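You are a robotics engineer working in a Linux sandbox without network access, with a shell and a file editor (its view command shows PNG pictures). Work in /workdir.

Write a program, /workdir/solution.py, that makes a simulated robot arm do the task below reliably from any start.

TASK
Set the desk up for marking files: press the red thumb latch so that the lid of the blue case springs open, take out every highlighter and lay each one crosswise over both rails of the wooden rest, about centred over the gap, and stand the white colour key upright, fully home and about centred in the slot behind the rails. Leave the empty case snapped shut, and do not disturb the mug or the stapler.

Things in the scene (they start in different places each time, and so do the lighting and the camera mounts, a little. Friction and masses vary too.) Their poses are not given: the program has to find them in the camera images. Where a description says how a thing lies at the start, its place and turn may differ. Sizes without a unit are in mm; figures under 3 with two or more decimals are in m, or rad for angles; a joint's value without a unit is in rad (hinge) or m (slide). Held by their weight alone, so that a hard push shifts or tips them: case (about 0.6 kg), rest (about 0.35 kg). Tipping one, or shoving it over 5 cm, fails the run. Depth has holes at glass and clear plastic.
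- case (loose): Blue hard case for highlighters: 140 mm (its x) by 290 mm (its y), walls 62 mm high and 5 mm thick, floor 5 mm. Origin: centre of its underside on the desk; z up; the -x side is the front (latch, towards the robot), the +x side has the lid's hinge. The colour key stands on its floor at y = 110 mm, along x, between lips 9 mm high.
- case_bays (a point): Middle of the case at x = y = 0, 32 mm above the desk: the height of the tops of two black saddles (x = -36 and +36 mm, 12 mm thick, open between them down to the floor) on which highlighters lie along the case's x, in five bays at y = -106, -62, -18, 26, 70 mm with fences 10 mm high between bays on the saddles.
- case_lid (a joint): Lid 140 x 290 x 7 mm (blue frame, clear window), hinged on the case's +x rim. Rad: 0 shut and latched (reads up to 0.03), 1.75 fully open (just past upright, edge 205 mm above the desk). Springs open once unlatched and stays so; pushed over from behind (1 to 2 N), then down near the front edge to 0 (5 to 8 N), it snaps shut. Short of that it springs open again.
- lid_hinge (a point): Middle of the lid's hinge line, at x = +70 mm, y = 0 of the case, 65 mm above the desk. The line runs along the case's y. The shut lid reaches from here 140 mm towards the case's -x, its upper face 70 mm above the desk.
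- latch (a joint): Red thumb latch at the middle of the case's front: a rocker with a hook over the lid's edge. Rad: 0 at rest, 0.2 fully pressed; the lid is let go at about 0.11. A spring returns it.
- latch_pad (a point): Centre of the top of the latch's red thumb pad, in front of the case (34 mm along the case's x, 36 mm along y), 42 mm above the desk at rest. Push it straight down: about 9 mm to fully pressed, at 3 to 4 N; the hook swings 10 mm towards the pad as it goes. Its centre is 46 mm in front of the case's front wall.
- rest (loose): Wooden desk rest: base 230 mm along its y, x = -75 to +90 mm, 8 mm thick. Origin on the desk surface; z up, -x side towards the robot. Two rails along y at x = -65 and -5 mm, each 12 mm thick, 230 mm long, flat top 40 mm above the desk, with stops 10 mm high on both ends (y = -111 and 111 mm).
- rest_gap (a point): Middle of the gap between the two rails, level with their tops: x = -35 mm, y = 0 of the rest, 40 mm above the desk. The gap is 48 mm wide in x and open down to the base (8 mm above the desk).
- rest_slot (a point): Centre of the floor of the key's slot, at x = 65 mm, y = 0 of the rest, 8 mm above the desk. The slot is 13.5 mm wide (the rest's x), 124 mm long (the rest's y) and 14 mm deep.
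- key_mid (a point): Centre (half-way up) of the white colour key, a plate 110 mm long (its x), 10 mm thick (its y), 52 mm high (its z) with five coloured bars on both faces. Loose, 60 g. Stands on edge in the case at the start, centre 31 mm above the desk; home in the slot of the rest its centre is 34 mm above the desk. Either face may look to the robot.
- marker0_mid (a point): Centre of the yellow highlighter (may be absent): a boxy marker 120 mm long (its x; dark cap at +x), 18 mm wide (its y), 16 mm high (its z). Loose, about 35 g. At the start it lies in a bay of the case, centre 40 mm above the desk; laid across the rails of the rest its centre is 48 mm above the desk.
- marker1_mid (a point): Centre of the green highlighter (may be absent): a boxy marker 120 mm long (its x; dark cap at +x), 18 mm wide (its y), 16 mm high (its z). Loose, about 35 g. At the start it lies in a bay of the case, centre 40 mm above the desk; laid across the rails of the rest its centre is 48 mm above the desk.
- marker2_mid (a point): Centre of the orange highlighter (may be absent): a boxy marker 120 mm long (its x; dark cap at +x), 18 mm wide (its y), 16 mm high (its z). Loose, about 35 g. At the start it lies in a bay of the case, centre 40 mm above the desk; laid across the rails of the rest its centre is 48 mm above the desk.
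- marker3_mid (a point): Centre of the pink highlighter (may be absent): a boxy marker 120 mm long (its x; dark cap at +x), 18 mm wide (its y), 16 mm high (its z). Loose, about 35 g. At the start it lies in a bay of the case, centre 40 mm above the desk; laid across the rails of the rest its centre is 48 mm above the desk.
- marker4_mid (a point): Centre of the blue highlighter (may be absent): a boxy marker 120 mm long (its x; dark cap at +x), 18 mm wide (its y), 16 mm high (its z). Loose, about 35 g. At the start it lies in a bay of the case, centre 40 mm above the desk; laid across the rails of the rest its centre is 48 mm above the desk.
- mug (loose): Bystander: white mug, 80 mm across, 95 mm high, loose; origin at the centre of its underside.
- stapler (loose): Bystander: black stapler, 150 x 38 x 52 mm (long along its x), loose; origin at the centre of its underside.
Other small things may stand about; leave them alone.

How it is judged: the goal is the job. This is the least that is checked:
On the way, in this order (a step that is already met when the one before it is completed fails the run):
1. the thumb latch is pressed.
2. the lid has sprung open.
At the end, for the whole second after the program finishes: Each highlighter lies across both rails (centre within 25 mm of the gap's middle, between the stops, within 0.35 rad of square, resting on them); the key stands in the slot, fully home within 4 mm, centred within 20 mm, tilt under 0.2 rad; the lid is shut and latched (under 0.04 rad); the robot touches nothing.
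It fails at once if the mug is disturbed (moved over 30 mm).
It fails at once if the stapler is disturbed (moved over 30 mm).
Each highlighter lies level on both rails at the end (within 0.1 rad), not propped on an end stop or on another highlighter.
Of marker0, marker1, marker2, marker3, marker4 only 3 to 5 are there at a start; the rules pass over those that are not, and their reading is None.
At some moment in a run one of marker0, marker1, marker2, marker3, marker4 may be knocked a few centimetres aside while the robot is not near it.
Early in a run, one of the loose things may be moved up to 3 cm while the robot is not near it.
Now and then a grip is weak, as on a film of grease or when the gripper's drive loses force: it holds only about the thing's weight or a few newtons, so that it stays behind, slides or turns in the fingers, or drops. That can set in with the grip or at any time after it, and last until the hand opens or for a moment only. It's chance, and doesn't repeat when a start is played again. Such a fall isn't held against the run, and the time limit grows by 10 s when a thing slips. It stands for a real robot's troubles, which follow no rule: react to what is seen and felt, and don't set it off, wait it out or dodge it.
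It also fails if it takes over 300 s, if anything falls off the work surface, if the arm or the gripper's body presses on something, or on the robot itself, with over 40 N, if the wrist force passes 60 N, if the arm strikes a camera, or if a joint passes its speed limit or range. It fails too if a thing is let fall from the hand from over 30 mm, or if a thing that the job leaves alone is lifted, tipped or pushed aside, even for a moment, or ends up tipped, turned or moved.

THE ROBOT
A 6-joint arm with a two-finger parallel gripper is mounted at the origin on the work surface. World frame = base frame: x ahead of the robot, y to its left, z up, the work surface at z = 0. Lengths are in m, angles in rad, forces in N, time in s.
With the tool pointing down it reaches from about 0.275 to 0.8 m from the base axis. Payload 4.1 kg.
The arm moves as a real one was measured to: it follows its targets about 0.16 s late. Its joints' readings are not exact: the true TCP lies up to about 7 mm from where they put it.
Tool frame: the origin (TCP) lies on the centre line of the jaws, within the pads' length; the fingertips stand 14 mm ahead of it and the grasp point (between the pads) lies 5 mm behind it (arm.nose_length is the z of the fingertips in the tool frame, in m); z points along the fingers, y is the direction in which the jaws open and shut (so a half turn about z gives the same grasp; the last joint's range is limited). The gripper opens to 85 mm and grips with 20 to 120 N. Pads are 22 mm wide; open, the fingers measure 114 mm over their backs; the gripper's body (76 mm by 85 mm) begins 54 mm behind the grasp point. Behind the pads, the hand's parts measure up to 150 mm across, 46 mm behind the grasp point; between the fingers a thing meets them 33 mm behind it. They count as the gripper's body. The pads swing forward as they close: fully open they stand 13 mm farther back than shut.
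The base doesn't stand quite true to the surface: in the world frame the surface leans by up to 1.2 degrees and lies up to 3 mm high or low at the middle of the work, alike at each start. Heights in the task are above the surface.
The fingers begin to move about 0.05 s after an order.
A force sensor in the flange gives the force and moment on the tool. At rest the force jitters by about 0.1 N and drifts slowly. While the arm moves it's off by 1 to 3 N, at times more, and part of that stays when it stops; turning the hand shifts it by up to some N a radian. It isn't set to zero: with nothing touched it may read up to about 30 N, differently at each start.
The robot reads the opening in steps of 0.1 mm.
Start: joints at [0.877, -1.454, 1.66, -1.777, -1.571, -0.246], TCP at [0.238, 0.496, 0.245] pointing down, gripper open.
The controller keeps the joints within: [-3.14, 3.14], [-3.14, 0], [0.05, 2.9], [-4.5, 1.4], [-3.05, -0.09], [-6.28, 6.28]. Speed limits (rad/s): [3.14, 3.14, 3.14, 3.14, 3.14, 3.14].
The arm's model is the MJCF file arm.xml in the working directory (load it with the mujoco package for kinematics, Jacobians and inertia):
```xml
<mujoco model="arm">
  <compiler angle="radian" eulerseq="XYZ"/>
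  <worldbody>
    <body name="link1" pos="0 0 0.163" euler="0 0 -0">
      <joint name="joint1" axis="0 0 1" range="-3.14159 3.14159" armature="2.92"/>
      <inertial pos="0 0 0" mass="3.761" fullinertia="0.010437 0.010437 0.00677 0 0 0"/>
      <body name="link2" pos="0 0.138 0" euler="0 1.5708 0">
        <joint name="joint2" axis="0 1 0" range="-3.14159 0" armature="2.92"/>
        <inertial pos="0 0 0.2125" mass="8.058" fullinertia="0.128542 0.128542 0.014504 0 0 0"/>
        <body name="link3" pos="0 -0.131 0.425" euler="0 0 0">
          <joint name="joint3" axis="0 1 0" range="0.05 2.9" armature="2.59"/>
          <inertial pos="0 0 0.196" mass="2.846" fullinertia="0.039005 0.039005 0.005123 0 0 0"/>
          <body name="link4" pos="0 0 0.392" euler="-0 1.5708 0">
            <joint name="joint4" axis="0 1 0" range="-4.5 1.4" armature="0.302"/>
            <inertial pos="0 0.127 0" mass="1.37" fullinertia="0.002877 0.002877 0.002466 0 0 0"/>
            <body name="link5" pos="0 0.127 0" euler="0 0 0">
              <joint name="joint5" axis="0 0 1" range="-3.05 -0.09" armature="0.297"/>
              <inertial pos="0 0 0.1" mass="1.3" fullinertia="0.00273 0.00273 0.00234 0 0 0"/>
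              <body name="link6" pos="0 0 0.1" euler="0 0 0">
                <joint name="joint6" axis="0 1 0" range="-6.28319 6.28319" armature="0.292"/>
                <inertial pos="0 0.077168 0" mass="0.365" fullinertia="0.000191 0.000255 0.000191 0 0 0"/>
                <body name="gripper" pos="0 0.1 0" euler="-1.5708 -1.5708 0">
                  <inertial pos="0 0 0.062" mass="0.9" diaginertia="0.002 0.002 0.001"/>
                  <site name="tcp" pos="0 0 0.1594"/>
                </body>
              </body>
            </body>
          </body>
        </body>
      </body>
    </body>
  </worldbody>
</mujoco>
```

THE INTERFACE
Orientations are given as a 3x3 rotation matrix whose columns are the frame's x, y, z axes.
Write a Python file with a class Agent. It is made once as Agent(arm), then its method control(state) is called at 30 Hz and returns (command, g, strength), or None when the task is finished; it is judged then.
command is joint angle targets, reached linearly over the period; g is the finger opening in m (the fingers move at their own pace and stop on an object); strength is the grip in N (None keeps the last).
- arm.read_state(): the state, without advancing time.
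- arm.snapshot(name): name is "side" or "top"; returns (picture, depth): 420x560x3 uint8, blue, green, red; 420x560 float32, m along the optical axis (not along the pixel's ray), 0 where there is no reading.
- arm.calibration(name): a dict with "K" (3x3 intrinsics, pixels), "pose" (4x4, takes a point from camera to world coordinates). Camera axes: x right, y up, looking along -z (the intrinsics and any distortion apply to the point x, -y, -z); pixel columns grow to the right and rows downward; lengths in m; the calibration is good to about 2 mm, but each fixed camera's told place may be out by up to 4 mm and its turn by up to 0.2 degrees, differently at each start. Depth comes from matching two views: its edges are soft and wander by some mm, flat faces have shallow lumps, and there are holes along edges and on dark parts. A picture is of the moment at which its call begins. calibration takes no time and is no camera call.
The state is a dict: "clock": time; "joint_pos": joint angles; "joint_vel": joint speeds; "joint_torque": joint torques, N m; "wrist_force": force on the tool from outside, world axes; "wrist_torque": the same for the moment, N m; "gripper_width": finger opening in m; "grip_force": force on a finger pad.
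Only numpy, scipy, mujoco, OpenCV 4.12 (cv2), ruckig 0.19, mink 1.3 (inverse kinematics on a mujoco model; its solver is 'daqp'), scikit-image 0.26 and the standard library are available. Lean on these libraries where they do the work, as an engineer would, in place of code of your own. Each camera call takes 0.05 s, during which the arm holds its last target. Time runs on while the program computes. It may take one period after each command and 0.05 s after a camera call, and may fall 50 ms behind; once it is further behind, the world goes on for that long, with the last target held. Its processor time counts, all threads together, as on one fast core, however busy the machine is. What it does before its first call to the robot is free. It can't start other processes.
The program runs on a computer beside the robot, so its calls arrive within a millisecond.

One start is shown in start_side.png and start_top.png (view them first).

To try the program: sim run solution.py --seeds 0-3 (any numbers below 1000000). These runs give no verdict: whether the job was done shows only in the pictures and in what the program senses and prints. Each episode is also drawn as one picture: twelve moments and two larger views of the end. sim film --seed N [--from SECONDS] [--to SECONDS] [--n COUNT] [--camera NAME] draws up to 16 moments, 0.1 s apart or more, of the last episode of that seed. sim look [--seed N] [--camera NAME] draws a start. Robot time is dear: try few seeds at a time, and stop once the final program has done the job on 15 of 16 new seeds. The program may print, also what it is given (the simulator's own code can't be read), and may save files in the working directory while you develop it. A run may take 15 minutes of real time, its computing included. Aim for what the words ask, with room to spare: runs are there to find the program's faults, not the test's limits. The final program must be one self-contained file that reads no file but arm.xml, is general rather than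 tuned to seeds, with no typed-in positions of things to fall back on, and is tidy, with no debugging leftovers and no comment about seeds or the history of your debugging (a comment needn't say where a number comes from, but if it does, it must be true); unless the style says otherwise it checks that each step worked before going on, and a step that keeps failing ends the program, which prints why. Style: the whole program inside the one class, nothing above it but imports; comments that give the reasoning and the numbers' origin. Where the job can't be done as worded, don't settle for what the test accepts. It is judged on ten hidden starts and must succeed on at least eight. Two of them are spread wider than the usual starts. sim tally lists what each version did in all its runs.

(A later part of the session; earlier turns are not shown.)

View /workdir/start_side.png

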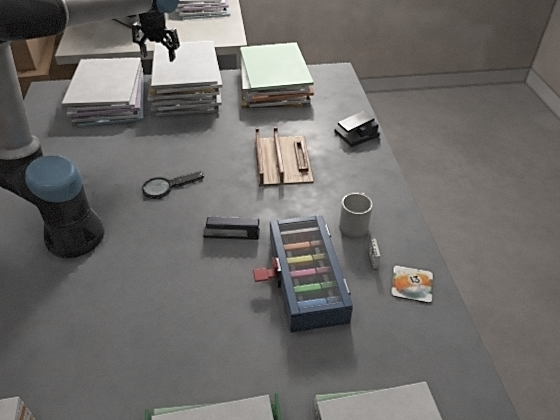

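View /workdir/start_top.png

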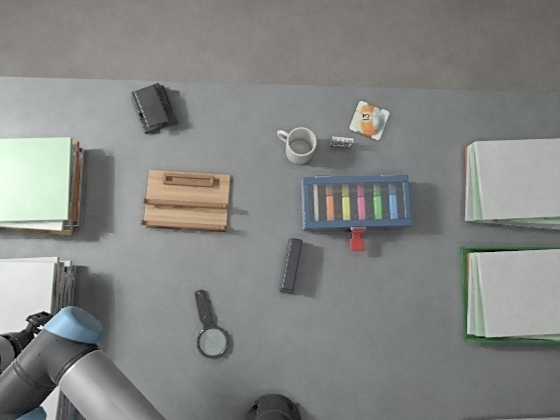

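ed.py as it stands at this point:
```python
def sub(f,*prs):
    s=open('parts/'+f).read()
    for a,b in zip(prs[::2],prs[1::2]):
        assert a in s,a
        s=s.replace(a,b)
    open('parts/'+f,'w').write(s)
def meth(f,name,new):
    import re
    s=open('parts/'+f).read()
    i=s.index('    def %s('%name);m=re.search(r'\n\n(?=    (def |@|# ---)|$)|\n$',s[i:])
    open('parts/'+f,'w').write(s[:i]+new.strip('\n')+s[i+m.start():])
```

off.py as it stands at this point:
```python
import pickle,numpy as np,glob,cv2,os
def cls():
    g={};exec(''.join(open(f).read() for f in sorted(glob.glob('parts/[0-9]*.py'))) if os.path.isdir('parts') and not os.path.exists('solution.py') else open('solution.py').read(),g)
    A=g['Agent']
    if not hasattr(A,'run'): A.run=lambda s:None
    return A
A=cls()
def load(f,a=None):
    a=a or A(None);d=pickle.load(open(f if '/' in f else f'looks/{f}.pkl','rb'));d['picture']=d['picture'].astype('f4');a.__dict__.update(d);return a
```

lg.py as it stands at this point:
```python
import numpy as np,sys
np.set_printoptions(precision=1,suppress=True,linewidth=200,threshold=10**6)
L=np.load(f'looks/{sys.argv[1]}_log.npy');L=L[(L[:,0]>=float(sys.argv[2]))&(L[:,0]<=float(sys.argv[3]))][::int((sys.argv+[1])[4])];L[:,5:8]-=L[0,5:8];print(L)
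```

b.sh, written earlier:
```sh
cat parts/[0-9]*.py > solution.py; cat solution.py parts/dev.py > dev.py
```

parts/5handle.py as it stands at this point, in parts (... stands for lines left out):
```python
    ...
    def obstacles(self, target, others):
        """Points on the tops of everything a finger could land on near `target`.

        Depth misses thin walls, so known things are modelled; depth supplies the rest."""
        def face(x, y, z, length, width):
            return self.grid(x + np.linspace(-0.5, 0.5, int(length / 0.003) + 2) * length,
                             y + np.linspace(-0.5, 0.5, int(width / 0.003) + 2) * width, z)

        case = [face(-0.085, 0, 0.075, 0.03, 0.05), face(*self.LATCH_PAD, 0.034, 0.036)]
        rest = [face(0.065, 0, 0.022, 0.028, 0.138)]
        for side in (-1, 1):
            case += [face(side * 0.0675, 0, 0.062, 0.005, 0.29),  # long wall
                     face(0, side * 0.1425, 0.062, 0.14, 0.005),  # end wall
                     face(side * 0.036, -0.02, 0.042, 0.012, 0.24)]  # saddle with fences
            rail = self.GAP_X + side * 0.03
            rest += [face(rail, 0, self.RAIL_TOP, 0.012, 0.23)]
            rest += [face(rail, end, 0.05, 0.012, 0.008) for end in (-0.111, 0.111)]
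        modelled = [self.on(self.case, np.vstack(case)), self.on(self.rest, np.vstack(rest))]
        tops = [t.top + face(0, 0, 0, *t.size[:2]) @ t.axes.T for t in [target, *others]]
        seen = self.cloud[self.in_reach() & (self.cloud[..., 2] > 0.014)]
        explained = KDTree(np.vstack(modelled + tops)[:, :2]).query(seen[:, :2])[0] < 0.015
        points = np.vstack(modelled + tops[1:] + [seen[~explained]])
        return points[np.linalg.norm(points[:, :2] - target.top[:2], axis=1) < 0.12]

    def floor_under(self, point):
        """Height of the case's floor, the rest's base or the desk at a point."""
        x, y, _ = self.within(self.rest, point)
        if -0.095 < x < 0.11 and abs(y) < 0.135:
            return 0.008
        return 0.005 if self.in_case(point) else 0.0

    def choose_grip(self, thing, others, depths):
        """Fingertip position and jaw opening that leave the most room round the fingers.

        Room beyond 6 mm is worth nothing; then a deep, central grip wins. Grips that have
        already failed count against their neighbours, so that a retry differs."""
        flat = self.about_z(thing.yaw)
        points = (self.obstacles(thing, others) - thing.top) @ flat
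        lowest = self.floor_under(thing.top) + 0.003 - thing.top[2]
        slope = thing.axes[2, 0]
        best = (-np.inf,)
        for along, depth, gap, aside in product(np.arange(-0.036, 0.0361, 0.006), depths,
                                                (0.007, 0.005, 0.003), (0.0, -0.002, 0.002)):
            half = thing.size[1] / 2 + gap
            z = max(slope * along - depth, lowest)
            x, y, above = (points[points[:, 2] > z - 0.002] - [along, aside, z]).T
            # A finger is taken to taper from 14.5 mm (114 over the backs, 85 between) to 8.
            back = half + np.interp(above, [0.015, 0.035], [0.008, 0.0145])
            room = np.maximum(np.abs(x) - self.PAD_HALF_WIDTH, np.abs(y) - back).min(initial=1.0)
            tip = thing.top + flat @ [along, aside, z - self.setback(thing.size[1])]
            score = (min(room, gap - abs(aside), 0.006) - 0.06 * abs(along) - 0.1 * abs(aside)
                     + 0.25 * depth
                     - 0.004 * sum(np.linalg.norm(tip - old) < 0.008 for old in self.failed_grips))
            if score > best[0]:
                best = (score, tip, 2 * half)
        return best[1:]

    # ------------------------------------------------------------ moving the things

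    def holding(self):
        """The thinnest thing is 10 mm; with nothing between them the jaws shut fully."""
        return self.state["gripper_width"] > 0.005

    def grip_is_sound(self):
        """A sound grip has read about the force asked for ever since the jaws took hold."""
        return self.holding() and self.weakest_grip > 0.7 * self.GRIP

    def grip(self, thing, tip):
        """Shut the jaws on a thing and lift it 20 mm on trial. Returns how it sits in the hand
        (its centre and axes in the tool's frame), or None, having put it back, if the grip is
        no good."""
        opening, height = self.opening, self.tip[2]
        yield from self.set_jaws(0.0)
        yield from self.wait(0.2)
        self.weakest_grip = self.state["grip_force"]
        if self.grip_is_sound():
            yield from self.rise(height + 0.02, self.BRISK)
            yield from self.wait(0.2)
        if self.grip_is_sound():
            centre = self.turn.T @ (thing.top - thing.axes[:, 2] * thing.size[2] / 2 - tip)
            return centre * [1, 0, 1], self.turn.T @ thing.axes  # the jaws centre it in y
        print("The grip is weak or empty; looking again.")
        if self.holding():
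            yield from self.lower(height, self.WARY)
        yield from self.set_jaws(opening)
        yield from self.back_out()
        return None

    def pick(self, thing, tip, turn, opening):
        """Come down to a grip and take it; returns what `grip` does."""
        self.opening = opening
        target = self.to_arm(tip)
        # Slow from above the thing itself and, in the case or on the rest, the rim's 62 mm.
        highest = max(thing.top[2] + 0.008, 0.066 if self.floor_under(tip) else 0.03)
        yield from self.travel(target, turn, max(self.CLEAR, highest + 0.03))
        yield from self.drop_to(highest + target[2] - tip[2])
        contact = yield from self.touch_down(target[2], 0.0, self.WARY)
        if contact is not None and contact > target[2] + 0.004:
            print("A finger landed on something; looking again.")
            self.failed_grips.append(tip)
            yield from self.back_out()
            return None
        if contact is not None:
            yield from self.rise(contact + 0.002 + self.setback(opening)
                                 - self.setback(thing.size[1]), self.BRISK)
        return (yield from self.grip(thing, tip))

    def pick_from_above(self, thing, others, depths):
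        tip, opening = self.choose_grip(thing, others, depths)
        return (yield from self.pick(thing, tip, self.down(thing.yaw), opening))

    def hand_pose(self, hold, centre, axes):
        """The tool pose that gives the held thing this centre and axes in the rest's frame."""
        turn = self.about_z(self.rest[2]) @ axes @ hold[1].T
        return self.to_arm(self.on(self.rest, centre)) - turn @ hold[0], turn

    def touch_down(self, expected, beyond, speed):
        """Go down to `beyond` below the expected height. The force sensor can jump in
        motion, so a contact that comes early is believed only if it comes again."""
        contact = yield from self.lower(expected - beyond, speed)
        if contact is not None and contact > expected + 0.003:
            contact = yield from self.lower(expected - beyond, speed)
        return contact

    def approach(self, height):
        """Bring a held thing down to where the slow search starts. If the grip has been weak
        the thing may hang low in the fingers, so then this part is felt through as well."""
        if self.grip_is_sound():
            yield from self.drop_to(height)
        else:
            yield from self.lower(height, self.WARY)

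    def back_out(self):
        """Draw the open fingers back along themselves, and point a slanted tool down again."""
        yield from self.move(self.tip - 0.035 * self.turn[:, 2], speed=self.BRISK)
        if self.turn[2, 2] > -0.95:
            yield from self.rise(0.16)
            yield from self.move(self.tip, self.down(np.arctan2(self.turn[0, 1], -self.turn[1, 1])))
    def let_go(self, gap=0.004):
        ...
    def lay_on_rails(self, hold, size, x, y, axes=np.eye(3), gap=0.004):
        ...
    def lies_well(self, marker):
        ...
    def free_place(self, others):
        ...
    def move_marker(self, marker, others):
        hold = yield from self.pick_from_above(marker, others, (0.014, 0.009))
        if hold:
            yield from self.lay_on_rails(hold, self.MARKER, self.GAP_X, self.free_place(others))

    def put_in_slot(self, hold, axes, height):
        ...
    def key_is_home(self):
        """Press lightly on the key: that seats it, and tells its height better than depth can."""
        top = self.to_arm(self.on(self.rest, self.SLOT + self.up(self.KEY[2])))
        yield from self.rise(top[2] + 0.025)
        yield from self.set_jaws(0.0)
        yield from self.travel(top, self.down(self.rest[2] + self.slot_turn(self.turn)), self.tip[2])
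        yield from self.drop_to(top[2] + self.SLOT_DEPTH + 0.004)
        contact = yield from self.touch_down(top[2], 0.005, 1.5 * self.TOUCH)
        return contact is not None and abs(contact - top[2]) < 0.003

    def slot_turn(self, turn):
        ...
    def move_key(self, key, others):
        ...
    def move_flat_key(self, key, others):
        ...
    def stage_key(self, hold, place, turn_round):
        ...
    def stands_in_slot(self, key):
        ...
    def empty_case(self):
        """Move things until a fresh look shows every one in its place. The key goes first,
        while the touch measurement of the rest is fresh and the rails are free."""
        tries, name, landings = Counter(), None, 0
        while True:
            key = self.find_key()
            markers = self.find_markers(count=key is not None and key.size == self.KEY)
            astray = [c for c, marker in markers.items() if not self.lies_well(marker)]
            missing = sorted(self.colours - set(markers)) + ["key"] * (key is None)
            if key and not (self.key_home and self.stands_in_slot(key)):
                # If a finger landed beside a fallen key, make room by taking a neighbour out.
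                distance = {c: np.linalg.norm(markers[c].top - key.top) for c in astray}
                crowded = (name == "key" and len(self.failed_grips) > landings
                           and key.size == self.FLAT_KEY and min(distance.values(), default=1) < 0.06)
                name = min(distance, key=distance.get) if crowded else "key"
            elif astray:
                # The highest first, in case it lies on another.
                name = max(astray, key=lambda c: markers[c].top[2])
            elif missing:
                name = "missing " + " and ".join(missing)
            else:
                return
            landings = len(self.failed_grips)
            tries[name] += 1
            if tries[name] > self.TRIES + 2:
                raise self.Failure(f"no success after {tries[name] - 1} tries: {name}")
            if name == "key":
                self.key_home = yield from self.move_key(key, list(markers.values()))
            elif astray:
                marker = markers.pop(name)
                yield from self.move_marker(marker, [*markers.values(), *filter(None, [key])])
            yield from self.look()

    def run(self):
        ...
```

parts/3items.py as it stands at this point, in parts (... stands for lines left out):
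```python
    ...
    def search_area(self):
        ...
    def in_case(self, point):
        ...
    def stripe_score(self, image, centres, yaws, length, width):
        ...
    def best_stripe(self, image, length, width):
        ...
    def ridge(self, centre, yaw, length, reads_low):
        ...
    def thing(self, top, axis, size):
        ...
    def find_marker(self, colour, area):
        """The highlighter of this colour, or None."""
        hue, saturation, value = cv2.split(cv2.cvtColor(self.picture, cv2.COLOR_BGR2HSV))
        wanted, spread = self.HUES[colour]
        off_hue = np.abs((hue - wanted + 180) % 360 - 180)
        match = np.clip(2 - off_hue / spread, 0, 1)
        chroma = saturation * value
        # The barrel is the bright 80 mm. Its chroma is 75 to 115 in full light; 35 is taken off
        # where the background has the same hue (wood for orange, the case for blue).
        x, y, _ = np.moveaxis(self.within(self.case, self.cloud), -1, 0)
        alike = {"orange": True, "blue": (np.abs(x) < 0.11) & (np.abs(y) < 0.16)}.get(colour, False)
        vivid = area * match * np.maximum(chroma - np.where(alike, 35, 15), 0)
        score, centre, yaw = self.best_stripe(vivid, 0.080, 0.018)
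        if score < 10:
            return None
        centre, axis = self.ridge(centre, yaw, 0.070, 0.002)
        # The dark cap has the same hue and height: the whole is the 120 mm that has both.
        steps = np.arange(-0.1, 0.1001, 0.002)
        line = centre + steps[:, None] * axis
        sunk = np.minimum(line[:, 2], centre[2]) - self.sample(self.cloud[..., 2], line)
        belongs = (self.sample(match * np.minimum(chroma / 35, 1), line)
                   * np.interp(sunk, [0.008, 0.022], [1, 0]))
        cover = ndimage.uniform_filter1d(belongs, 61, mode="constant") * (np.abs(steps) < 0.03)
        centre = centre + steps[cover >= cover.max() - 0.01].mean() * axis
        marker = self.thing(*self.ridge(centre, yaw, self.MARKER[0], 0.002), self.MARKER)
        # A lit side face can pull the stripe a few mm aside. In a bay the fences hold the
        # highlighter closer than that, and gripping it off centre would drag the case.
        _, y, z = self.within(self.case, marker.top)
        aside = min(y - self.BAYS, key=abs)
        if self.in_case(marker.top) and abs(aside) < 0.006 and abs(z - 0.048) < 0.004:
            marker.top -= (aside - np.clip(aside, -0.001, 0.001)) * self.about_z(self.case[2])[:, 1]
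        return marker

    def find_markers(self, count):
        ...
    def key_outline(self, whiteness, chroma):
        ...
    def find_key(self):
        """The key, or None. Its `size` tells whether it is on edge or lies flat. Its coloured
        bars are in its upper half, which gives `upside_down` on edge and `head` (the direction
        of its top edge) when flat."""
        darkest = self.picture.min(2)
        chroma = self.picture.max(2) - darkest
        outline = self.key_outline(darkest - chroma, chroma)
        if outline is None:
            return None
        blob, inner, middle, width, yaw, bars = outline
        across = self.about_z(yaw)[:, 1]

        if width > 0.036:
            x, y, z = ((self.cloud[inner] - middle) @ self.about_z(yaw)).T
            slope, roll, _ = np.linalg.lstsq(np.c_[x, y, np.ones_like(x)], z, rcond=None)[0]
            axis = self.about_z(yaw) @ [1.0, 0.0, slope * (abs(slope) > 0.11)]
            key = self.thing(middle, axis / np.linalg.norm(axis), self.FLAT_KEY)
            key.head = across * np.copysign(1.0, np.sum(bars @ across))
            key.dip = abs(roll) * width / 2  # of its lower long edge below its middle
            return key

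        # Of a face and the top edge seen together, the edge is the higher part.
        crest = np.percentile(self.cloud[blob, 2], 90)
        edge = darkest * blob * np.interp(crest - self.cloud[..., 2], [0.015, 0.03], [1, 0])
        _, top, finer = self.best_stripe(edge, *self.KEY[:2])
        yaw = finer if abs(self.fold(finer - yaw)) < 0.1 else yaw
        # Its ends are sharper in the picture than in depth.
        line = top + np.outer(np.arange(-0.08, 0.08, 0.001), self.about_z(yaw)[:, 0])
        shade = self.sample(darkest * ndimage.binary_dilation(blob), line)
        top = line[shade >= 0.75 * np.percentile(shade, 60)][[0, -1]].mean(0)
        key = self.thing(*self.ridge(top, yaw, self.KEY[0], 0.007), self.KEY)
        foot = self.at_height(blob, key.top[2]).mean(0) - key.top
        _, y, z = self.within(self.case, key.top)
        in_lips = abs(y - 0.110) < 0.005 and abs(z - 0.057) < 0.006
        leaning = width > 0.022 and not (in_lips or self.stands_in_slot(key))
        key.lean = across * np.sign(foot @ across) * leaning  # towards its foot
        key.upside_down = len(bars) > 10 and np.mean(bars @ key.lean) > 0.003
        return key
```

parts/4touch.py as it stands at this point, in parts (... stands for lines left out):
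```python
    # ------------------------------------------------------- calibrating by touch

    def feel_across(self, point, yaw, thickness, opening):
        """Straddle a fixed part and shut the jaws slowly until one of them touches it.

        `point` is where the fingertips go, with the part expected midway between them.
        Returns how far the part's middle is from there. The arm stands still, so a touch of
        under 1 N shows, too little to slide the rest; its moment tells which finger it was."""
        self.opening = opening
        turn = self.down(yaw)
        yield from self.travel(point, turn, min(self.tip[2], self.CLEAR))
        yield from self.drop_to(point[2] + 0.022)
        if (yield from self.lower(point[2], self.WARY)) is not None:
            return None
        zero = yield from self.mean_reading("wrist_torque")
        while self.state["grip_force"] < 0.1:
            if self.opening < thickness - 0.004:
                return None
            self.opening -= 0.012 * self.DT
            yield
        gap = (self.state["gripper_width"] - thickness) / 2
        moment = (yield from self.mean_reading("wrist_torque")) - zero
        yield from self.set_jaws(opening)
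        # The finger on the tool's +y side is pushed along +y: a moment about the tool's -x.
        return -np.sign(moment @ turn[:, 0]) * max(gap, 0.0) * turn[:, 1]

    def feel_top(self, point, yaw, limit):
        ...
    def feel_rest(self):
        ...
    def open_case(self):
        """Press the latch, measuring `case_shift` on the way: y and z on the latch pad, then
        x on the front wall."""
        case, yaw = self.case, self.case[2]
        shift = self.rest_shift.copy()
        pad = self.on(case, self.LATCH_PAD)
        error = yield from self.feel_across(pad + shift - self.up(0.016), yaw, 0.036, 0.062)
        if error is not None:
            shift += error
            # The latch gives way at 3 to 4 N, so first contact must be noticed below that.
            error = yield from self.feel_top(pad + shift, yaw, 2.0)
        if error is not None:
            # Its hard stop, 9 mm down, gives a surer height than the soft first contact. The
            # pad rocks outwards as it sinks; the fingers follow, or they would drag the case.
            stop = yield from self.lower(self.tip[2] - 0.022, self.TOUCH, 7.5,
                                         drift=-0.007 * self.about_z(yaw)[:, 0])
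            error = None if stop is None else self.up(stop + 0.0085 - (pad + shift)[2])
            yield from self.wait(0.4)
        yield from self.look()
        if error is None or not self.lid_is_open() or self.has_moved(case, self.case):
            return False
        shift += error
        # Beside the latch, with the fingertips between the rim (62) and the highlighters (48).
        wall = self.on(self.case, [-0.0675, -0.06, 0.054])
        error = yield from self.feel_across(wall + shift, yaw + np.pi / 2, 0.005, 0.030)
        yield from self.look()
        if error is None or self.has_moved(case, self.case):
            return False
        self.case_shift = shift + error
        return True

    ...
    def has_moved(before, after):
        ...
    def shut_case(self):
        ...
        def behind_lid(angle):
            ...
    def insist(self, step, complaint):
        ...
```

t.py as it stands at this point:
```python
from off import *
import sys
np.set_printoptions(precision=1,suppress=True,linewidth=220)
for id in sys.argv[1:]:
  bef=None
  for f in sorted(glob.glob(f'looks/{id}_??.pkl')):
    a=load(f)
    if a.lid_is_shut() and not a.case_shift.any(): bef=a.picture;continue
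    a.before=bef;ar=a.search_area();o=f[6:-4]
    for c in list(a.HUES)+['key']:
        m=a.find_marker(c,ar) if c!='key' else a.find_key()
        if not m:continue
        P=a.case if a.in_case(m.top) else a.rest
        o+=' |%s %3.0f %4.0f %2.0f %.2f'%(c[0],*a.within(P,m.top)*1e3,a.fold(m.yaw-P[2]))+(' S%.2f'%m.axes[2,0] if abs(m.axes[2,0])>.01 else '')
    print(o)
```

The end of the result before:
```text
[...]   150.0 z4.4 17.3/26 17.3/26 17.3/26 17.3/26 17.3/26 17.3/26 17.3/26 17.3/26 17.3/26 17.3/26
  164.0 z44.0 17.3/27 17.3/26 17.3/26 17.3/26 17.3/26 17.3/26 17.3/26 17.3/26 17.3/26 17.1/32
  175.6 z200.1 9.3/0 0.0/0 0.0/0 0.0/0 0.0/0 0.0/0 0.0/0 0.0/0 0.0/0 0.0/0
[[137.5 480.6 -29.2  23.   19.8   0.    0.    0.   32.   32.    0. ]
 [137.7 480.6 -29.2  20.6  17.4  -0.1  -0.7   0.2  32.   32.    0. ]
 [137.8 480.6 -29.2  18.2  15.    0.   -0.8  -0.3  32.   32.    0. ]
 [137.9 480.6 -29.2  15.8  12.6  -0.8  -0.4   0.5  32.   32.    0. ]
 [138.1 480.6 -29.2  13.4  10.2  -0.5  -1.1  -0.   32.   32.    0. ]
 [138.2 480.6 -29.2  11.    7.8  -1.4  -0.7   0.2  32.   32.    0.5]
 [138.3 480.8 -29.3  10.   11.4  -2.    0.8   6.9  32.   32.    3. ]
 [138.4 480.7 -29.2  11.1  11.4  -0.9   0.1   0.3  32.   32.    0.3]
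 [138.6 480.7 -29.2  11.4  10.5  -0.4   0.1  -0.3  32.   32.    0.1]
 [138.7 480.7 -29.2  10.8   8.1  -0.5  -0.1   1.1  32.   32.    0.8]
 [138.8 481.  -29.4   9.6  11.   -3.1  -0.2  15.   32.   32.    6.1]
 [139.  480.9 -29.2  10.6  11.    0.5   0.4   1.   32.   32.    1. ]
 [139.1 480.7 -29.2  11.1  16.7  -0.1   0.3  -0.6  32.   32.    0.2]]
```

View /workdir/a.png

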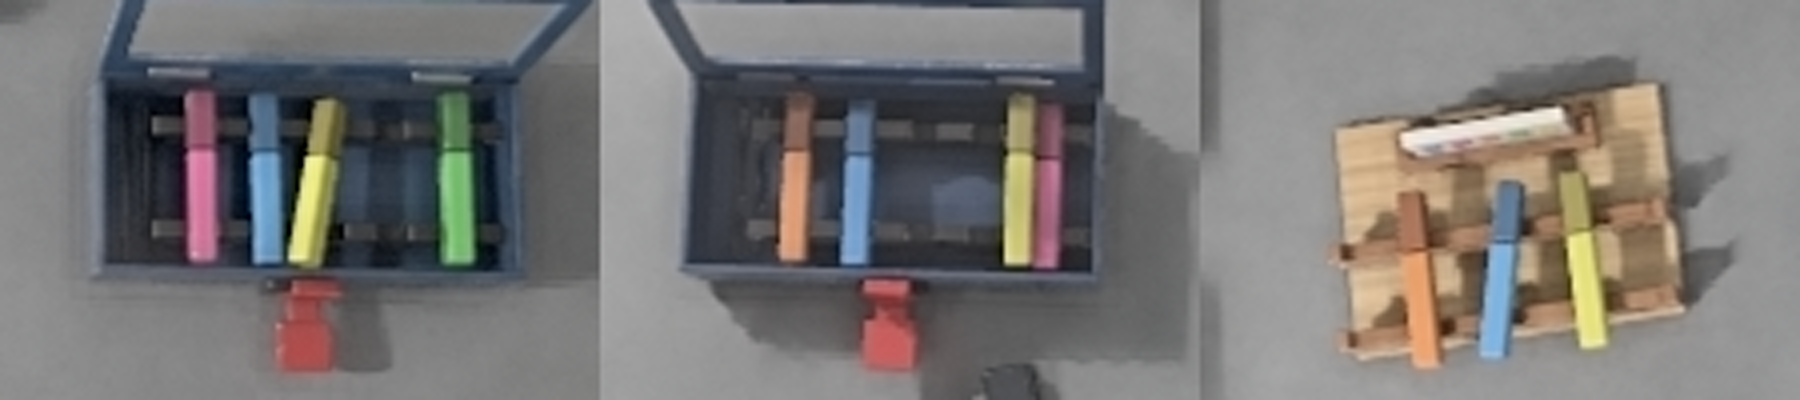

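```bash
cd /workdir; python - <<'E'
from ed import *
meth('5handle.py','choose_grip','''
    def choose_grip(self, thing, others, depths):
        """Fingertip position and jaw opening that leave the most room round the hand.

        Room beyond 6 mm is worth nothing; then a deep, central grip wins. A grip at which a
        finger has landed counts against its place and its opening, so that a retry differs."""
        flat = self.about_z(thing.yaw)
        points = (self.obstacles(thing, others) - thing.top) @ flat
        lowest = self.floor_under(thing.top) + 0.003 - thing.top[2]
        slope = thing.axes[2, 0]
        best = (-np.inf,)
        for along, depth, gap, aside in product(np.arange(-0.036, 0.0361, 0.006), depths,
                                                (0.007, 0.005, 0.003), (0.0, -0.002, 0.002)):
            opening = thing.size[1] + 2 * gap
            z = max(slope * along - depth, lowest)
            x, y, above = (points[points[:, 2] > z - 0.004] - [along, aside, z]).T
            # Outline by height above the fingertips. Beyond the opening a finger adds 14.5 mm
            # and the linkage 33 (114 and 150 across at 85); the tapers between are estimates.
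            back = opening / 2 + np.interp(above, [0.015, 0.035, 0.065], [0.008, 0.0145, 0.033])
            side = np.interp(above, [0.035, 0.073], [self.PAD_HALF_WIDTH, 0.038])
            # Fingertips that stop 2 mm early on something still grip well enough.
            room = np.max([np.abs(x) - side, np.abs(y) - back, 0.002 - above], 0).min(initial=1.0)
            tip = thing.top + flat @ [along, aside, z - self.setback(thing.size[1])]
            score = (min(room, gap - abs(aside), 0.006)
                     - 0.06 * abs(along) - 0.1 * abs(aside) + 0.3 * depth)
            for old_tip, old_opening in self.failed_grips:
                apart = np.linalg.norm(tip - old_tip)
                score -= 0.003 * (apart < 0.008) + 0.002 * (apart < 0.06 and opening == old_opening)
            if score > best[0]:
                best = (score, tip, opening)
        return best[1:]
''')
sub('5handle.py',"self.failed_grips.append(tip)","self.failed_grips.append((tip, opening))",
"(0.014, 0.009)","(0.014, 0.011, 0.008)",
"        rest = [face(0.065,","""        case += [face(0.067 + 0.18 * h, 0, 0.065 + h, 0.0, 0.29) for h in (0.02, 0.05, 0.1)]  # lid
        rest = [face(0.065,""",
'''"""A sound grip has read about the force asked for ever since the jaws took hold."""''',
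'''"""Whether the pad force has held up since the jaws took hold. Sound grips were measured
        at two thirds of the force asked for (on corners) or more, weak ones at half or less."""''',
"self.weakest_grip > 0.7 *","self.weakest_grip > 0.58 *",
"""                # The highest first, in case it lies on another.
                name = max(astray, key=lambda c: markers[c].top[2])
""","""                # The highest first, in case it lies on another; one that gave trouble waits
                # for the others, which may be what is in its way.
                name = min(astray, key=lambda c: (tries[c] // 2, -markers[c].top[2]))
""")
sub('3items.py',"""        _, y, z = self.within(self.case, key.top)
        in_lips = abs(y - 0.110) < 0.005 and abs(z - 0.057) < 0.006
""","""        # Between its lips the key's top is at 57 mm (on top of them it would be at 66).
        x, y, z = self.within(self.case, key.top)
        in_lips = abs(x) < 0.015 and abs(y - 0.110) < 0.005 and 0.045 < z < 0.063
        if in_lips:
            key.top = self.on(self.case, [x, 0.110, 0.057])
""",
"""        _, y, z = self.within(self.case, marker.top)
        aside = min(y - self.BAYS, key=abs)
        if self.in_case(marker.top) and abs(aside) < 0.006 and abs(z - 0.048) < 0.004:
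            marker.top -= (aside - np.clip(aside, -0.001, 0.001)) * self.about_z(self.case[2])[:, 1]
""","""        x, y, z = self.within(self.case, marker.top)
        bay = self.BAYS[np.argmin(np.abs(y - self.BAYS))]
        if abs(x) < 0.015 and abs(y - bay) < 0.006 and abs(z - 0.048) < 0.004:
            marker.top = self.on(self.case, [np.clip(x, -0.005, 0.005),
                                             np.clip(y, bay - 0.001, bay + 0.001), 0.048])
""")
sub('4touch.py',"thickness, opening):","thickness, opening, wary=0.022):","point[2] + 0.022)","point[2] + wary)",
"""        error = yield from self.feel_across(pad + shift - self.up(0.016), yaw, 0.036, 0.062)
""","""        # Wary from above the lid, in case the case has been moved since the look.
        error = yield from self.feel_across(pad + shift - self.up(0.016), yaw, 0.036, 0.062, 0.048)
""")
E
sh b.sh; cat > t4.py <<'E'
from off import *
from multiprocessing import Pool
def f(id):
  bef=None;sc={c:[] for c in A.HUES};nk=0;op=[]
  for f in sorted(glob.glob(f'looks/{id}_??.pkl')):
    a=load(f)
    if a.lid_is_shut() and not a.case_shift.any(): bef=a.picture;continue
    a.before=bef;ar=a.search_area();o=a.best_stripe
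    nk+=a.find_key() is None
    x,y,z=a.within(a.case,a.cloud[a.has_depth]).T
    if not a.lid_is_shut():op.append(np.sum((abs(x-.09)<.025)&(abs(y)<.15)&(z>.13)))
    for c in sc:
        def bs(*x):r=o(*x);sc[c].append(r[0]);return (0,0,0)
        a.best_stripe=bs;a.find_marker(c,ar)
  return id+' '+' '.join('%s %3.0f-%3.0f'%(c[0],min(v),max(v)) for c,v in sc.items())+' nokey %d open %d'%(nk,min(op))
cv2.setNumThreads(0)
for r in Pool(4).map(f,sorted({x[6:13] for x in glob.glob('looks/*_03.pkl')})):print(r)
E
OMP_NUM_THREADS=1 python t4.py; cat dev.py parts/dropm.py > dev3.py; sim run dev3.py --seeds 24-27
```

```text
3545920 y  49- 57 g   0-  1 o  47- 57 p  55- 64 b  47- 59 nokey 0 open 525
3567079 y  59- 68 g  44- 48 o  51- 61 p  62- 63 b  41- 53 nokey 0 open 556
3605642 y  58- 65 g   0-  1 o  50- 62 p   0-  1 b  32- 61 nokey 0 open 635
3607276 y  47- 50 g  33- 41 o   0- 10 p   0-  2 b  38- 52 nokey 0 open 503
3623912 y  53- 62 g   0-  0 o  38- 45 p   0-  2 b  42- 49 nokey 0 open 504
3624987 y  51- 54 g  36- 42 o  45- 46 p  37- 50 b  35- 37 nokey 0 open 668
3640521 y  61- 66 g  40- 54 o  53- 59 p   1-  9 b  35- 55 nokey 0 open 609
3654353 y  54- 60 g   0-  7 o  50- 55 p  53- 62 b  40- 56 nokey 0 open 721
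3707767 y  60- 60 g   0-  0 o  61- 62 p   2-  2 b  47- 47 nokey 0 open 634
3740709 y  55- 64 g  37- 44 o  48- 53 p  57- 65 b  37- 54 nokey 0 open 656
3769330 y  45- 61 g  41- 49 o   0-  6 p  59- 65 b  45- 56 nokey 0 open 552
3774883 y  63- 67 g  45- 56 o  62- 67 p  60- 68 b  39- 59 nokey 0 open 624
3783753 y  55- 56 g   0-  8 o  41- 51 p  53- 55 b  33- 44 nokey 0 open 584
3859364 y  39- 51 g  36- 43 o  40- 43 p  51- 58 b  44- 61 nokey 0 open 618
3864906 y  50- 62 g   0-  0 o  42- 50 p  49- 58 b  35- 49 nokey 0 open 582
3867244 y  51- 57 g  36- 54 o   0-  4 p   0-  1 b  33- 56 nokey 0 open 559
3894808 y  52- 53 g  36- 44 o  45- 50 p   0-  2 b  34- 44 nokey 0 open 606
3910756 y   0-  9 g  41- 49 o  39- 53 p  55- 58 b  39- 50 nokey 0 open 657
3931821 y  40- 53 g  35- 39 o  40- 52 p  54- 57 b  40- 47 nokey 0 open 599
seed 24: ran (194.38 s, 5.13 s of it while the program computed)
  peaks (forces smoothed over 0.04 s; joint_speed as a share of its limit): {'wrist_N': 24.85, 'joint_speed': 0.62}
  printed:
    id 3774883
    2.4 look 0 [ 577.9 -270.     4.5] [ 565.2  161.  -162.8] False True
    96.0 INJECT drop 31
    It slipped out on the way; looking for it.
    100.3 pick@6 ['green'] case[2, -42, 59] 0.02/0.00 [ 0.   0.  -8.1] 32
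    122.4 INJECT skew [ 28.2   6.9 -85.9]
    131.7 pick@8 ['orange'] rest[-3, 6, 54] -0.11/0.00 [ 36.    0.  -14.1] 32
    Done: key home, 5 highlighters on the rails, case shut.
    shifts [  4.1 -11.1   1.2] [-0.3 -8.8  3. ] looks 13
    END {'yellow': 'rest[-33, 79, 58] -0.01/0.00', 'green': 'rest[-36, 41, 56] 0.03/0.00', 'orange': 'rest[-35, 0, 54] -0.03/0.00', 'pink': 'rest[-38, -41, 57] -0.01/0.00', 'blue': 'rest[-35, -80, 56] 0.00/0.00'} rest[63, 1, 61] -1.54/0.00
seed 25: stopped at 192.88 s: the force at the wrist passed 60 N (192.88 s, 4.21 s of it while the program computed)
  peaks (forces smoothed over 0.04 s; joint_speed as a share of its limit): {'wrist_N': 60.63, 'joint_speed': 0.63}
  printed:
    id 3624987
    2.4 look 0 [553.5 129.5 -52.9] [ 546.1 -299.7  116.2] False True
    24.1 look 1 [553.5 129.8 -49.9] [ 562.  -312.3  116.2] False True
    92.0   touch_down None 0.008
    124.2 INJECT drop 31
    It slipped out on the way; looking for it.
    128.9 pick@7 ['green'] case[1, -131, 60] -0.01/0.00 [  0.    2.  -14.1] 24
    133.1   touch_down 17.0 0.0
    A finger landed on something; looking again.
    153.3 pick@9 ['pink'] case[-4, -105, 48] 0.01/0.00 [-0.   2.  -8.1] 28
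    157.5   touch_down 18.4 0.0
    A finger landed on something; looking again.
    160.9 pick@10 ['pink'] case[-4, -105, 48] 0.01/0.00 [  6.    2.  -14.1] 24
    165.5   touch_down 18.3 0.0
    A finger landed on something; looking again.
    175.0 INJECT skew [-15.7  17.1  87.4]
    185.2 pick@12 ['green'] case[1, -130, 60] 0.01/0.00 [ 6.  -0.  -8.1] 32
    shifts [-2.4 -4.6  1.6] [ 1.8 -4.3  0.2] looks 13
    END {'yellow': 'rest[-33, -78, 58] -0.02/0.00', 'green': 'case[1, -130, 60] 0.01/0.00', 'orange': 'rest[-29, -38, 58] -0.02/0.00', 'pink': 'case[-4, -105, 48] 0.01/0.00', 'blue': 'rest[-48, 19, 55] 0.10/0.00'} rest[64, 5, 60] -1.56/0.00
seed 26: ran (201.16 s, 4.72 s of it while the program computed)
  peaks (forces smoothed over 0.04 s; joint_speed as a share of its limit): {'wrist_N': 26.09, 'joint_speed': 0.57}
  printed:
    id 3927077
    2.4 look 0 [557.6 206.7  81. ] [ 573.4 -213.9 -135.7] False True
    69.0   touch_down 6.1 0.008
    100.0 INJECT drop 14
    It slipped out on the way; looking for it.
    126.6 INJECT skew [ -28.5    6.2 -331.5]
    136.1 pick@8 ['orange'] rest[-60, 32, 55] -0.29/0.00 [  0.    0.  -11.1] 32
    The grip is weak or empty; looking again.
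    The grip is weak or empty; looking again.
    171.2 pick@11 ['orange'] rest[-60, 34, 55] -0.25/0.00 [  0.    0.  -11.1] 32
    Done: key home, 4 highlighters on the rails, case shut.
    shifts [ 2.4 -5.3  1.8] [ 3.7 -4.7  0.8] looks 14
    END {'yellow': 'rest[-35, -78, 56] -0.01/0.00', 'green': 'rest[-32, -25, 56] -0.00/0.00', 'orange': 'rest[-36, 29, 54] -0.00/0.00', 'pink': 'rest[-34, 80, 55] 0.01/0.00'} rest[63, 3, 58] -1.55/0.00
seed 27: ran (166.46 s, 3.08 s of it while the program computed)
  peaks (forces smoothed over 0.04 s; joint_speed as a share of its limit): {'wrist_N': 26.58, 'joint_speed': 0.63}
  printed:
    id 3630650
    2.3 look 0 [ 507.1 -214.7  -69.8] [ 495.1  195.2 -121.1] False True
    15.2 across None
    18.4 look 1 [ 507.4 -214.7  -69.8] [ 505.   170.3 -120.1] False True
    103.4   touch_down 5.8 0.008
    115.3 INJECT drop 62
    118.0   touch_down 14.0 0.008
    121.4 pick@7 ['green'] rest[-27, 6, 56] -0.31/0.00 [  0.    0.  -11.1] 32
    141.4 INJECT skew [  6.5 -19.5  23.4]
    Done: key home, 3 highlighters on the rails, case shut.
    shifts [ 1.6 -2.1  1.8] [-3.6 -2.   1.4] looks 11
    END {'yellow': 'rest[-31, 55, 56] 0.03/0.00', 'green': 'rest[-33, -1, 56] -0.00/0.00', 'blue': 'rest[-30, -76, 55] 0.04/0.00'} rest[64, 1, 60] -1.55/0.00
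seed 24 drawn, picture: /workdir/pics/film_43_24.png
seed 25 drawn, picture: /workdir/pics/film_43_25.png
seed 26 drawn, picture: /workdir/pics/film_43_26.png
seed 27 drawn, picture: /workdir/pics/film_43_27.png
4 run
```

```bash
cd /workdir; python lg.py 3624987 188.3 193 3;  python lg.py 3624987 88 100 15; python lg.py 3927077 59 69.2 12; sim film --seed 25 --from 189.5 --to 192.8 --n 6
```

```text
[[188.3 556.2  -3.2  68.4  66.    0.    0.    0.   32.   32.    0. ]
 [188.4 556.2  -3.2  67.2  64.2   0.   -0.2  -0.5  32.   32.    0. ]
 [188.5 556.2  -3.2  65.6  62.4   0.6  -1.   -1.1  32.   32.    0. ]
 [188.6 556.1  -3.2  63.9  60.6   0.6  -0.9  -1.3  32.   32.    0. ]
 [188.7 556.1  -3.2  62.1  58.8   0.7  -0.4  -0.8  32.   32.    0. ]
 [188.8 556.1  -3.2  60.3  57.    0.5  -0.4  -1.   32.   32.    0. ]
 [188.9 556.1  -3.2  58.5  55.2   0.7   0.   -1.1  32.   32.    0. ]
 [189.  556.1  -3.2  56.7  53.4   0.5  -1.   -0.6  32.   32.    0. ]]
[[  88.   624.7 -309.2   68.1   67.6    0.     0.     0.     0.     9.8   11.2]
 [  88.5  624.8 -309.3   66.9   64.2   -0.3    0.3    0.1    0.     9.8   11.2]
 [  89.   624.7 -309.3   59.8   59.6   -0.4    0.1   -0.3    0.     9.8   11.2]
 [  89.5  624.8 -309.3   58.4   56.4   -0.5    0.3    0.1    0.     9.8   11.2]
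 [  90.   624.7 -309.3   52.5   50.4   -0.2   -0.1    0.2    0.     9.8   11.2]
 [  90.5  624.7 -309.3   46.6   44.4   -0.3    0.3   -1.     0.     9.8   11.2]
 [  91.   624.7 -309.3   40.6   38.4    0.1    0.3   -0.1    0.     9.8   11.2]
 [  91.5  624.8 -309.4   34.7   32.4   -0.9    1.     1.7    0.     9.8   11.2]
 [  92.   624.8 -309.3   31.7   31.6   -0.1    0.2    0.5   21.9   11.2    0. ]
 [  92.5  624.7 -309.2   33.8   47.1   -0.9   -0.4   -0.7   21.9   21.8    0. ]
 [  93.   624.8 -309.3   66.    72.2   -0.2   -0.1   -0.4   21.9   21.8    0. ]
 [  93.5  624.8 -309.3   86.2   86.6   -0.8    0.3    0.4    0.     1.4    0. ]
 [  94.   624.8 -309.3   81.1   79.6   -0.6    0.5   -0.1    0.     0.     0. ]
 [  94.5  624.8 -309.3   79.3   77.6   -0.5    0.7    0.5    0.     0.     0. ]
 [  95.   624.8 -309.3   73.8   71.6   -1.4    0.2    0.     0.     0.     0. ]
 [  95.5  624.8 -309.3   67.8   65.6   -0.1    1.1    0.6    0.     0.     0. ]
 [  96.   624.9 -309.3   61.9   62.5   -1.1    2.5    6.7    0.     0.     3.3]
 [  96.5  624.6 -309.2   70.   103.4    0.2   -0.5   -1.5    0.     0.     0. ]
 [  97.   625.3 -309.7  187.1  200.     0.1   -0.5    1.5    0.     0.     0. ]
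 [  97.5  593.8 -308.   200.   200.     0.1   -0.2    1.3    0.     0.     0. ]
 [  98.   503.2 -303.2  200.2  200.     0.2    0.1    0.1    0.     0.     0. ]
 [  98.5  464.9 -238.5  200.4  200.     1.4   -0.7    0.5    0.     0.     0. ]
 [  99.   383.3  -95.   200.7  200.     0.2   -1.4    0.8    0.     0.     0. ]
 [  99.5  301.3   49.6  200.3  200.     0.4    0.4    0.1    0.     0.     0. ]]
[[  59.   562.8 -221.8  141.7  141.8    0.     0.     0.     0.     9.2   31.7]
 [  59.4  574.6 -233.2  141.9  141.8   -1.9    0.8    1.1    0.     9.2   31.7]
 [  59.8  636.  -228.3  141.7  141.8    0.4    1.8   -0.2    0.     9.2   31.7]
 [  60.2  640.1 -227.9  141.7  141.8   -0.3    2.1   -0.     0.     9.2   31.7]
 [  60.6  640.2 -227.9  141.8  141.8   -1.8    2.     1.2    0.     9.2   31.7]
 [  61.   640.2 -227.9  141.8  141.8   -1.2    2.2    0.3    0.     9.2   31.7]
 [  61.4  640.2 -227.9  141.7  140.3   -0.9    1.9    0.8    0.     9.2   31.7]
 [  61.8  640.2 -227.9  136.3  133.1   -1.4    2.5    0.2    0.     9.2   31.7]
 [  62.2  640.2 -227.9  129.1  125.9   -0.8    1.2    0.9    0.     9.2   31.7]
 [  62.6  640.2 -227.9  121.9  118.7   -0.7    1.7    1.     0.     9.2   31.7]
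 [  63.   640.2 -227.9  114.7  111.5   -0.3    2.3    0.4    0.     9.2   31.7]
 [  63.4  640.2 -227.9  107.5  104.3   -0.5    1.4    1.     0.     9.2   31.7]
 [  63.8  640.2 -227.9  100.3   97.1   -1.3    2.5    0.6    0.     9.2   31.7]
 [  64.2  640.2 -227.9   93.1   89.9   -0.6    1.2   -0.1    0.     9.2   31.7]
 [  64.6  640.2 -227.9   85.9   82.7   -0.5    2.2    0.     0.     9.2   31.7]
 [  65.   640.2 -227.9   78.7   75.5   -0.5    1.     0.8    0.     9.2   31.7]
 [  65.4  640.2 -227.9   71.5   68.3    0.1    1.6    0.6    0.     9.2   31.7]
 [  65.8  640.2 -227.9   67.8   67.8   -0.9    1.5    0.6    0.     9.2   31.7]
 [  66.2  640.2 -227.9   65.8   62.7   -1.2    1.3    0.2    0.     9.2   31.7]
 [  66.6  640.1 -227.9   60.    59.8   -1.4    1.7    0.     0.     9.2   31.7]
 [  67.   640.2 -227.9   59.5   57.9   -1.7    1.3    1.     0.     9.2   31.7]
 [  67.4  640.2 -227.9   55.2   53.1   -0.9    1.4    0.4    0.     9.2   31.7]
 [  67.8  640.2 -227.9   50.4   48.3   -0.7    1.6   -0.1    0.     9.2   31.7]
 [  68.2  640.3 -228.1   45.9   46.5   -1.7    0.8    6.9    0.     9.2   32.6]
 [  68.6  640.2 -227.9   46.4   45.4   -0.7    1.9    0.9    0.     9.2   31.8]
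 [  69.   640.2 -227.9   46.4   46.6   -0.6    2.     0.7   21.2   10.6    0. ]]
picture: /workdir/pics/part_1_25.png
```

View /workdir/pics/part_1_25.png

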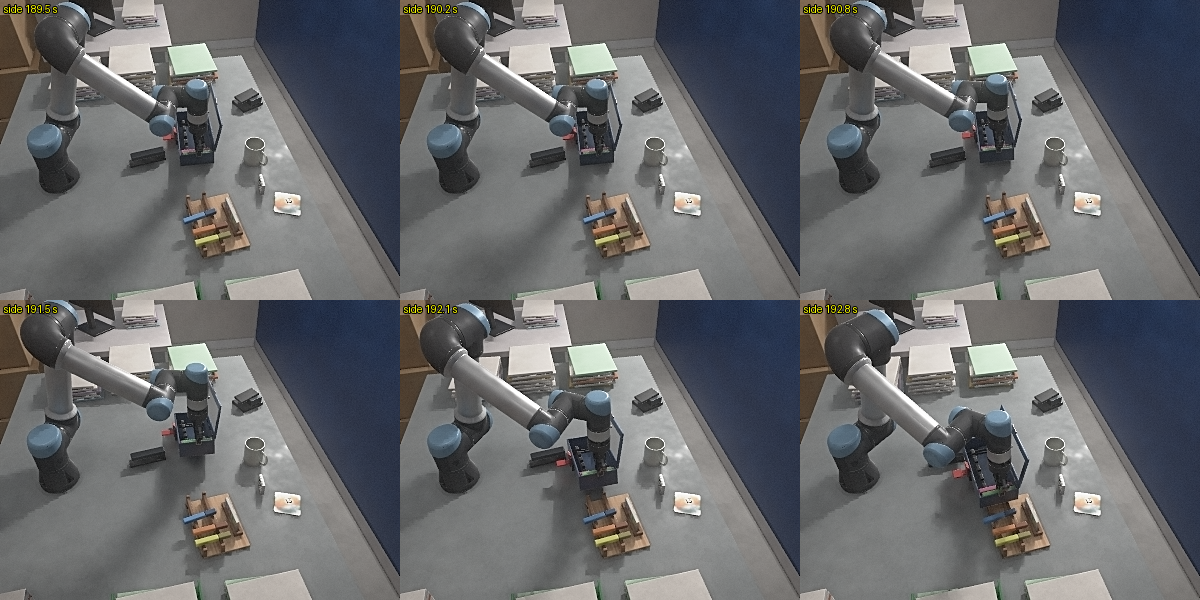

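```bash
cd /workdir; python - <<'E'
from ed import *
sub('3items.py',"        if score < 10:\n","        if score < 19:  # measured: 32 or more for a highlighter, at most 10 for anything else\n")
meth('5handle.py','pick_from_above','''
    def pick_from_above(self, thing, others, depths):
        """Pick with the tool upright. A thing with no room beside it would be pinched together
        with its neighbour, so it is only dragged clear, to be picked after the next look."""
        tip, opening, room = self.choose_grip(thing, others, depths)
        if room > -0.001:
            return (yield from self.pick(thing, tip, self.down(thing.yaw), opening))
        print("No room for a finger; dragging the thing clear.")
        points = self.obstacles(thing, others) - thing.top
        points = points[points[:, 2] > tip[2] - thing.top[2]]
        aside = points @ thing.axes[:, 1]
        # Away from the tallest of what stands close beside it.
        close = np.hypot(aside, 0.5 * points @ thing.axes[:, 0]) - 2 * points[:, 2]
        away = -np.sign(aside[np.argmin(close)]) * thing.axes[:, 1]
        top = self.to_arm(thing.top + 0.003 * away)
        self.opening = 0.0
        yield from self.travel(top, self.down(thing.yaw))
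        yield from self.drop_to(max(top[2] + 0.012, 0.068))
        contact = yield from self.lower(top[2] - 0.008, 1.5 * self.TOUCH)
        if contact is not None:
            # 0.3 mm into the contact presses with about 5 N.
            yield from self.move(np.r_[top[:2], contact - 0.0003], speed=self.TOUCH)
            yield from self.move(self.tip + 0.018 * away, speed=self.WARY)
        yield from self.back_out()
        return None
''')
sub('5handle.py',"best = (score, tip, opening)","best = (score, tip, opening, room)",
"that leave the most room round the hand.","that leave the hand most room, and that room.",
"""        yield from self.set_jaws(0.0)
        yield from self.wait(0.2)
        self.weakest""","""        unloaded = yield from self.mean_reading("wrist_force", 3)
        yield from self.set_jaws(0.0)
        yield from self.wait(0.2)
        self.weakest""",
"""            yield from self.wait(0.2)
        if self.grip_is_sound():
""","""            yield from self.wait(0.15)
        # Over 4.5 N is no sensor error: the case (6 N) or something fixed is caught as well.
        weight = (unloaded - (yield from self.mean_reading("wrist_force", 3)))[2]
        if self.grip_is_sound() and weight < 4.5:
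""","The grip is weak or empty;","The grip is weak, empty or caught;")
sub('5handle.py',"""            yield from self.move(self.tip + 0.018 * away, speed=self.WARY)
""","""            zero = self.state["wrist_force"]
            for _ in self.move(self.tip + 0.018 * away, speed=self.TOUCH):
                yield
                if np.linalg.norm(self.state["wrist_force"] - zero) > 15:  # jammed
                    break
""")
E
sh b.sh; cat > parts/wall.py <<'E'
    nl=0
    def lay_on_rails(s,hold,size,x,y,*a,**k):
        s.nl+=1
        if s.nl in(1,4):
            P,p,a=(s.case,[0,-.130,.044],0) if s.nl==1 else (s.rest,[-.023,-.05*np.sign(s.rest[1]),.045],np.pi/2)
            t=s.to_arm(s.on(P,p))+s.up(.021 if s.nl==1 else 0);s.say('INJECT tight')
            yield from s.travel(t,s.down(P[2]+a));yield from s.drop_to(t[2]+.02);yield from s.lower(t[2],s.WARY);yield from s.let_go()
        else: yield from Base.lay_on_rails(s,hold,size,x,y,*a,**k)
E
cat dev.py parts/wall.py > dev3.py; sim run dev3.py --seeds 0,15,25
```

```text
seed 0: ran (200.32 s, 4.92 s of it while the program computed)
  peaks (forces smoothed over 0.04 s; joint_speed as a share of its limit): {'wrist_N': 27.24, 'joint_speed': 0.64}
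  printed:
    id 3707767
    2.4 look 0 [ 532.8  278.7 -195.7] [ 541.8 -122.8   89.9] False True
    80.3 INJECT tight
    No room for a finger; dragging the thing clear.
    97.2 look 6 [ 529.8  262.5 -201.7] [ 543.  -122.5   89.9] True False
    No room for a finger; dragging the thing clear.
    141.6 look 9 [ 526.8  245.7 -205.7] [ 543.  -122.5   91.9] True False
    No room for a finger; dragging the thing clear.
    157.9 INJECT tight
    167.3 pick@11 ['yellow'] rest[-24, 56, 52] -1.55/0.41 [18.   0.  -6.8] 32
    Done: key home, 3 highlighters on the rails, case shut.
    shifts [-5.4 -5.8  1.4] [-2.8 -5.2  0.6] looks 14
    END {'yellow': 'rest[-41, 56, 56] -0.01/0.00', 'orange': 'rest[-34, -56, 57] -0.01/0.00', 'blue': 'rest[-32, 0, 56] 0.01/0.00'} rest[63, 3, 59] -1.55/0.00
seed 15: ran (211.85 s, 6.25 s of it while the program computed)
  peaks (forces smoothed over 0.04 s; joint_speed as a share of its limit): {'wrist_N': 21.54, 'joint_speed': 0.64}
  printed:
    id 3607276
    2.4 look 0 [ 439.5  288.3 -181.8] [ 434.3 -193.4  -61. ] False True
    80.6 INJECT tight
    No room for a finger; dragging the thing clear.
    96.7 look 6 [ 441.6  297.3 -185.8] [ 435.2 -193.4  -56. ] True False
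    No room for a finger; dragging the thing clear.
    106.7 look 7 [ 444.9  314.4 -183.8] [ 435.2 -193.4  -56. ] True False
    No room for a finger; dragging the thing clear.
    116.6 look 8 [ 448.2  331.8 -180.8] [ 435.2 -193.4  -56. ] True False
    No room for a finger; dragging the thing clear.
    143.5 look 10 [ 445.8  320.7 -176.8] [ 435.2 -193.7  -55. ] True False
    No room for a finger; dragging the thing clear.
    153.0 look 11 [ 447.6  329.7 -177.8] [ 435.2 -193.4  -55. ] True False
    No room for a finger; dragging the thing clear.
    162.1 look 12 [ 446.1  320.4 -175.8] [ 435.2 -193.4  -56. ] True False
    No room for a finger; dragging the thing clear.
    172.2 look 13 [ 449.1  337.5 -174.8] [ 435.2 -193.4  -55. ] True False
    No room for a finger; dragging the thing clear.
    181.9 look 14 [ 446.4  320.4 -171.8] [ 435.2 -193.4  -55. ] True False
    No room for a finger; dragging the thing clear.
    191.3 look 15 [ 447.6  328.5 -173.8] [ 435.2 -193.4  -55. ] True False
    No room for a finger; dragging the thing clear.
    200.4 look 16 [ 446.4  318.3 -173.8] [ 435.2 -193.4  -56. ] True False
    No room for a finger; dragging the thing clear.
    210.0 look 17 [ 444.   303.6 -175.8] [ 435.2 -193.4  -56. ] True False
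    shifts [-3.  -5.1  1. ] [ 2.7 -6.2 -0.8] looks 18
    END {'yellow': 'case[2, -130, 60] -0.01/0.00', 'green': 'case[2, -107, 48] 0.00/0.00', 'blue': 'rest[-40, -55, 56] -0.01/0.00'} rest[64, 2, 59] -1.55/-0.00
    Stopped, job not finished: no success after 6 tries: yellow
seed 25: ran (275.01 s, 6.99 s of it while the program computed)
  peaks (forces smoothed over 0.04 s; joint_speed as a share of its limit): {'wrist_N': 14.32, 'joint_speed': 0.63}
  printed:
    id 3624987
    2.4 look 0 [553.5 129.5 -52.9] [ 546.1 -299.7  116.2] False True
    24.1 look 1 [553.5 129.8 -49.9] [ 562.  -312.3  116.2] False True
    102.7 INJECT tight
    No room for a finger; dragging the thing clear.
    120.4 look 7 [553.2 115.7 -47.9] [ 563.2 -312.3  121.2] True False
    No room for a finger; dragging the thing clear.
    164.4 look 10 [552.3  99.8 -43.9] [ 563.2 -312.9  126.2] True False
    No room for a finger; dragging the thing clear.
    174.9 look 11 [552.9 113.9 -45.9] [ 563.2 -312.6  126.2] True False
    181.3 INJECT tight
    No room for a finger; dragging the thing clear.
    200.6 look 13 [553.2 124.7 -44.9] [ 563.2 -312.9  127.2] True False
    No room for a finger; dragging the thing clear.
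    210.7 look 14 [553.8 139.7 -42.9] [ 563.2 -312.9  128.2] True False
    No room for a finger; dragging the thing clear.
    221.3 look 15 [552.9 131.  -39.9] [ 563.2 -312.6  127.2] True False
    No room for a finger; dragging the thing clear.
    231.8 look 16 [551.1 115.1 -35.9] [ 563.2 -312.9  129.2] True False
    No room for a finger; dragging the thing clear.
    241.8 look 17 [550.5 100.7 -33.9] [ 563.2 -312.9  128.2] True False
    No room for a finger; dragging the thing clear.
    252.2 look 18 [550.8 107.3 -29.9] [ 563.2 -312.9  127.2] True False
    No room for a finger; dragging the thing clear.
    262.9 look 19 [551.7 125.  -33.9] [ 563.2 -312.9  128.2] True False
    No room for a finger; dragging the thing clear.
    273.3 look 20 [552.6 115.7 -25.9] [ 563.2 -312.9  127.2] True False
    shifts [-2.4 -4.6  1.6] [ 1.8 -4.3  0.2] looks 21
    END {'yellow': 'case[4, -131, 60] 0.01/0.00', 'green': 'rest[-36, -77, 58] -0.02/0.00', 'orange': 'rest[-31, -37, 58] -0.01/0.00', 'pink': 'case[0, -106, 48] -0.00/0.00'} rest[63, 5, 60] -1.56/0.00
    Stopped, job not finished: no success after 6 tries: yellow
seed 0 drawn, picture: /workdir/pics/film_46_0.png
seed 15 drawn, picture: /workdir/pics/film_46_15.png
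seed 25 drawn, picture: /workdir/pics/film_46_25.png
3 run
```

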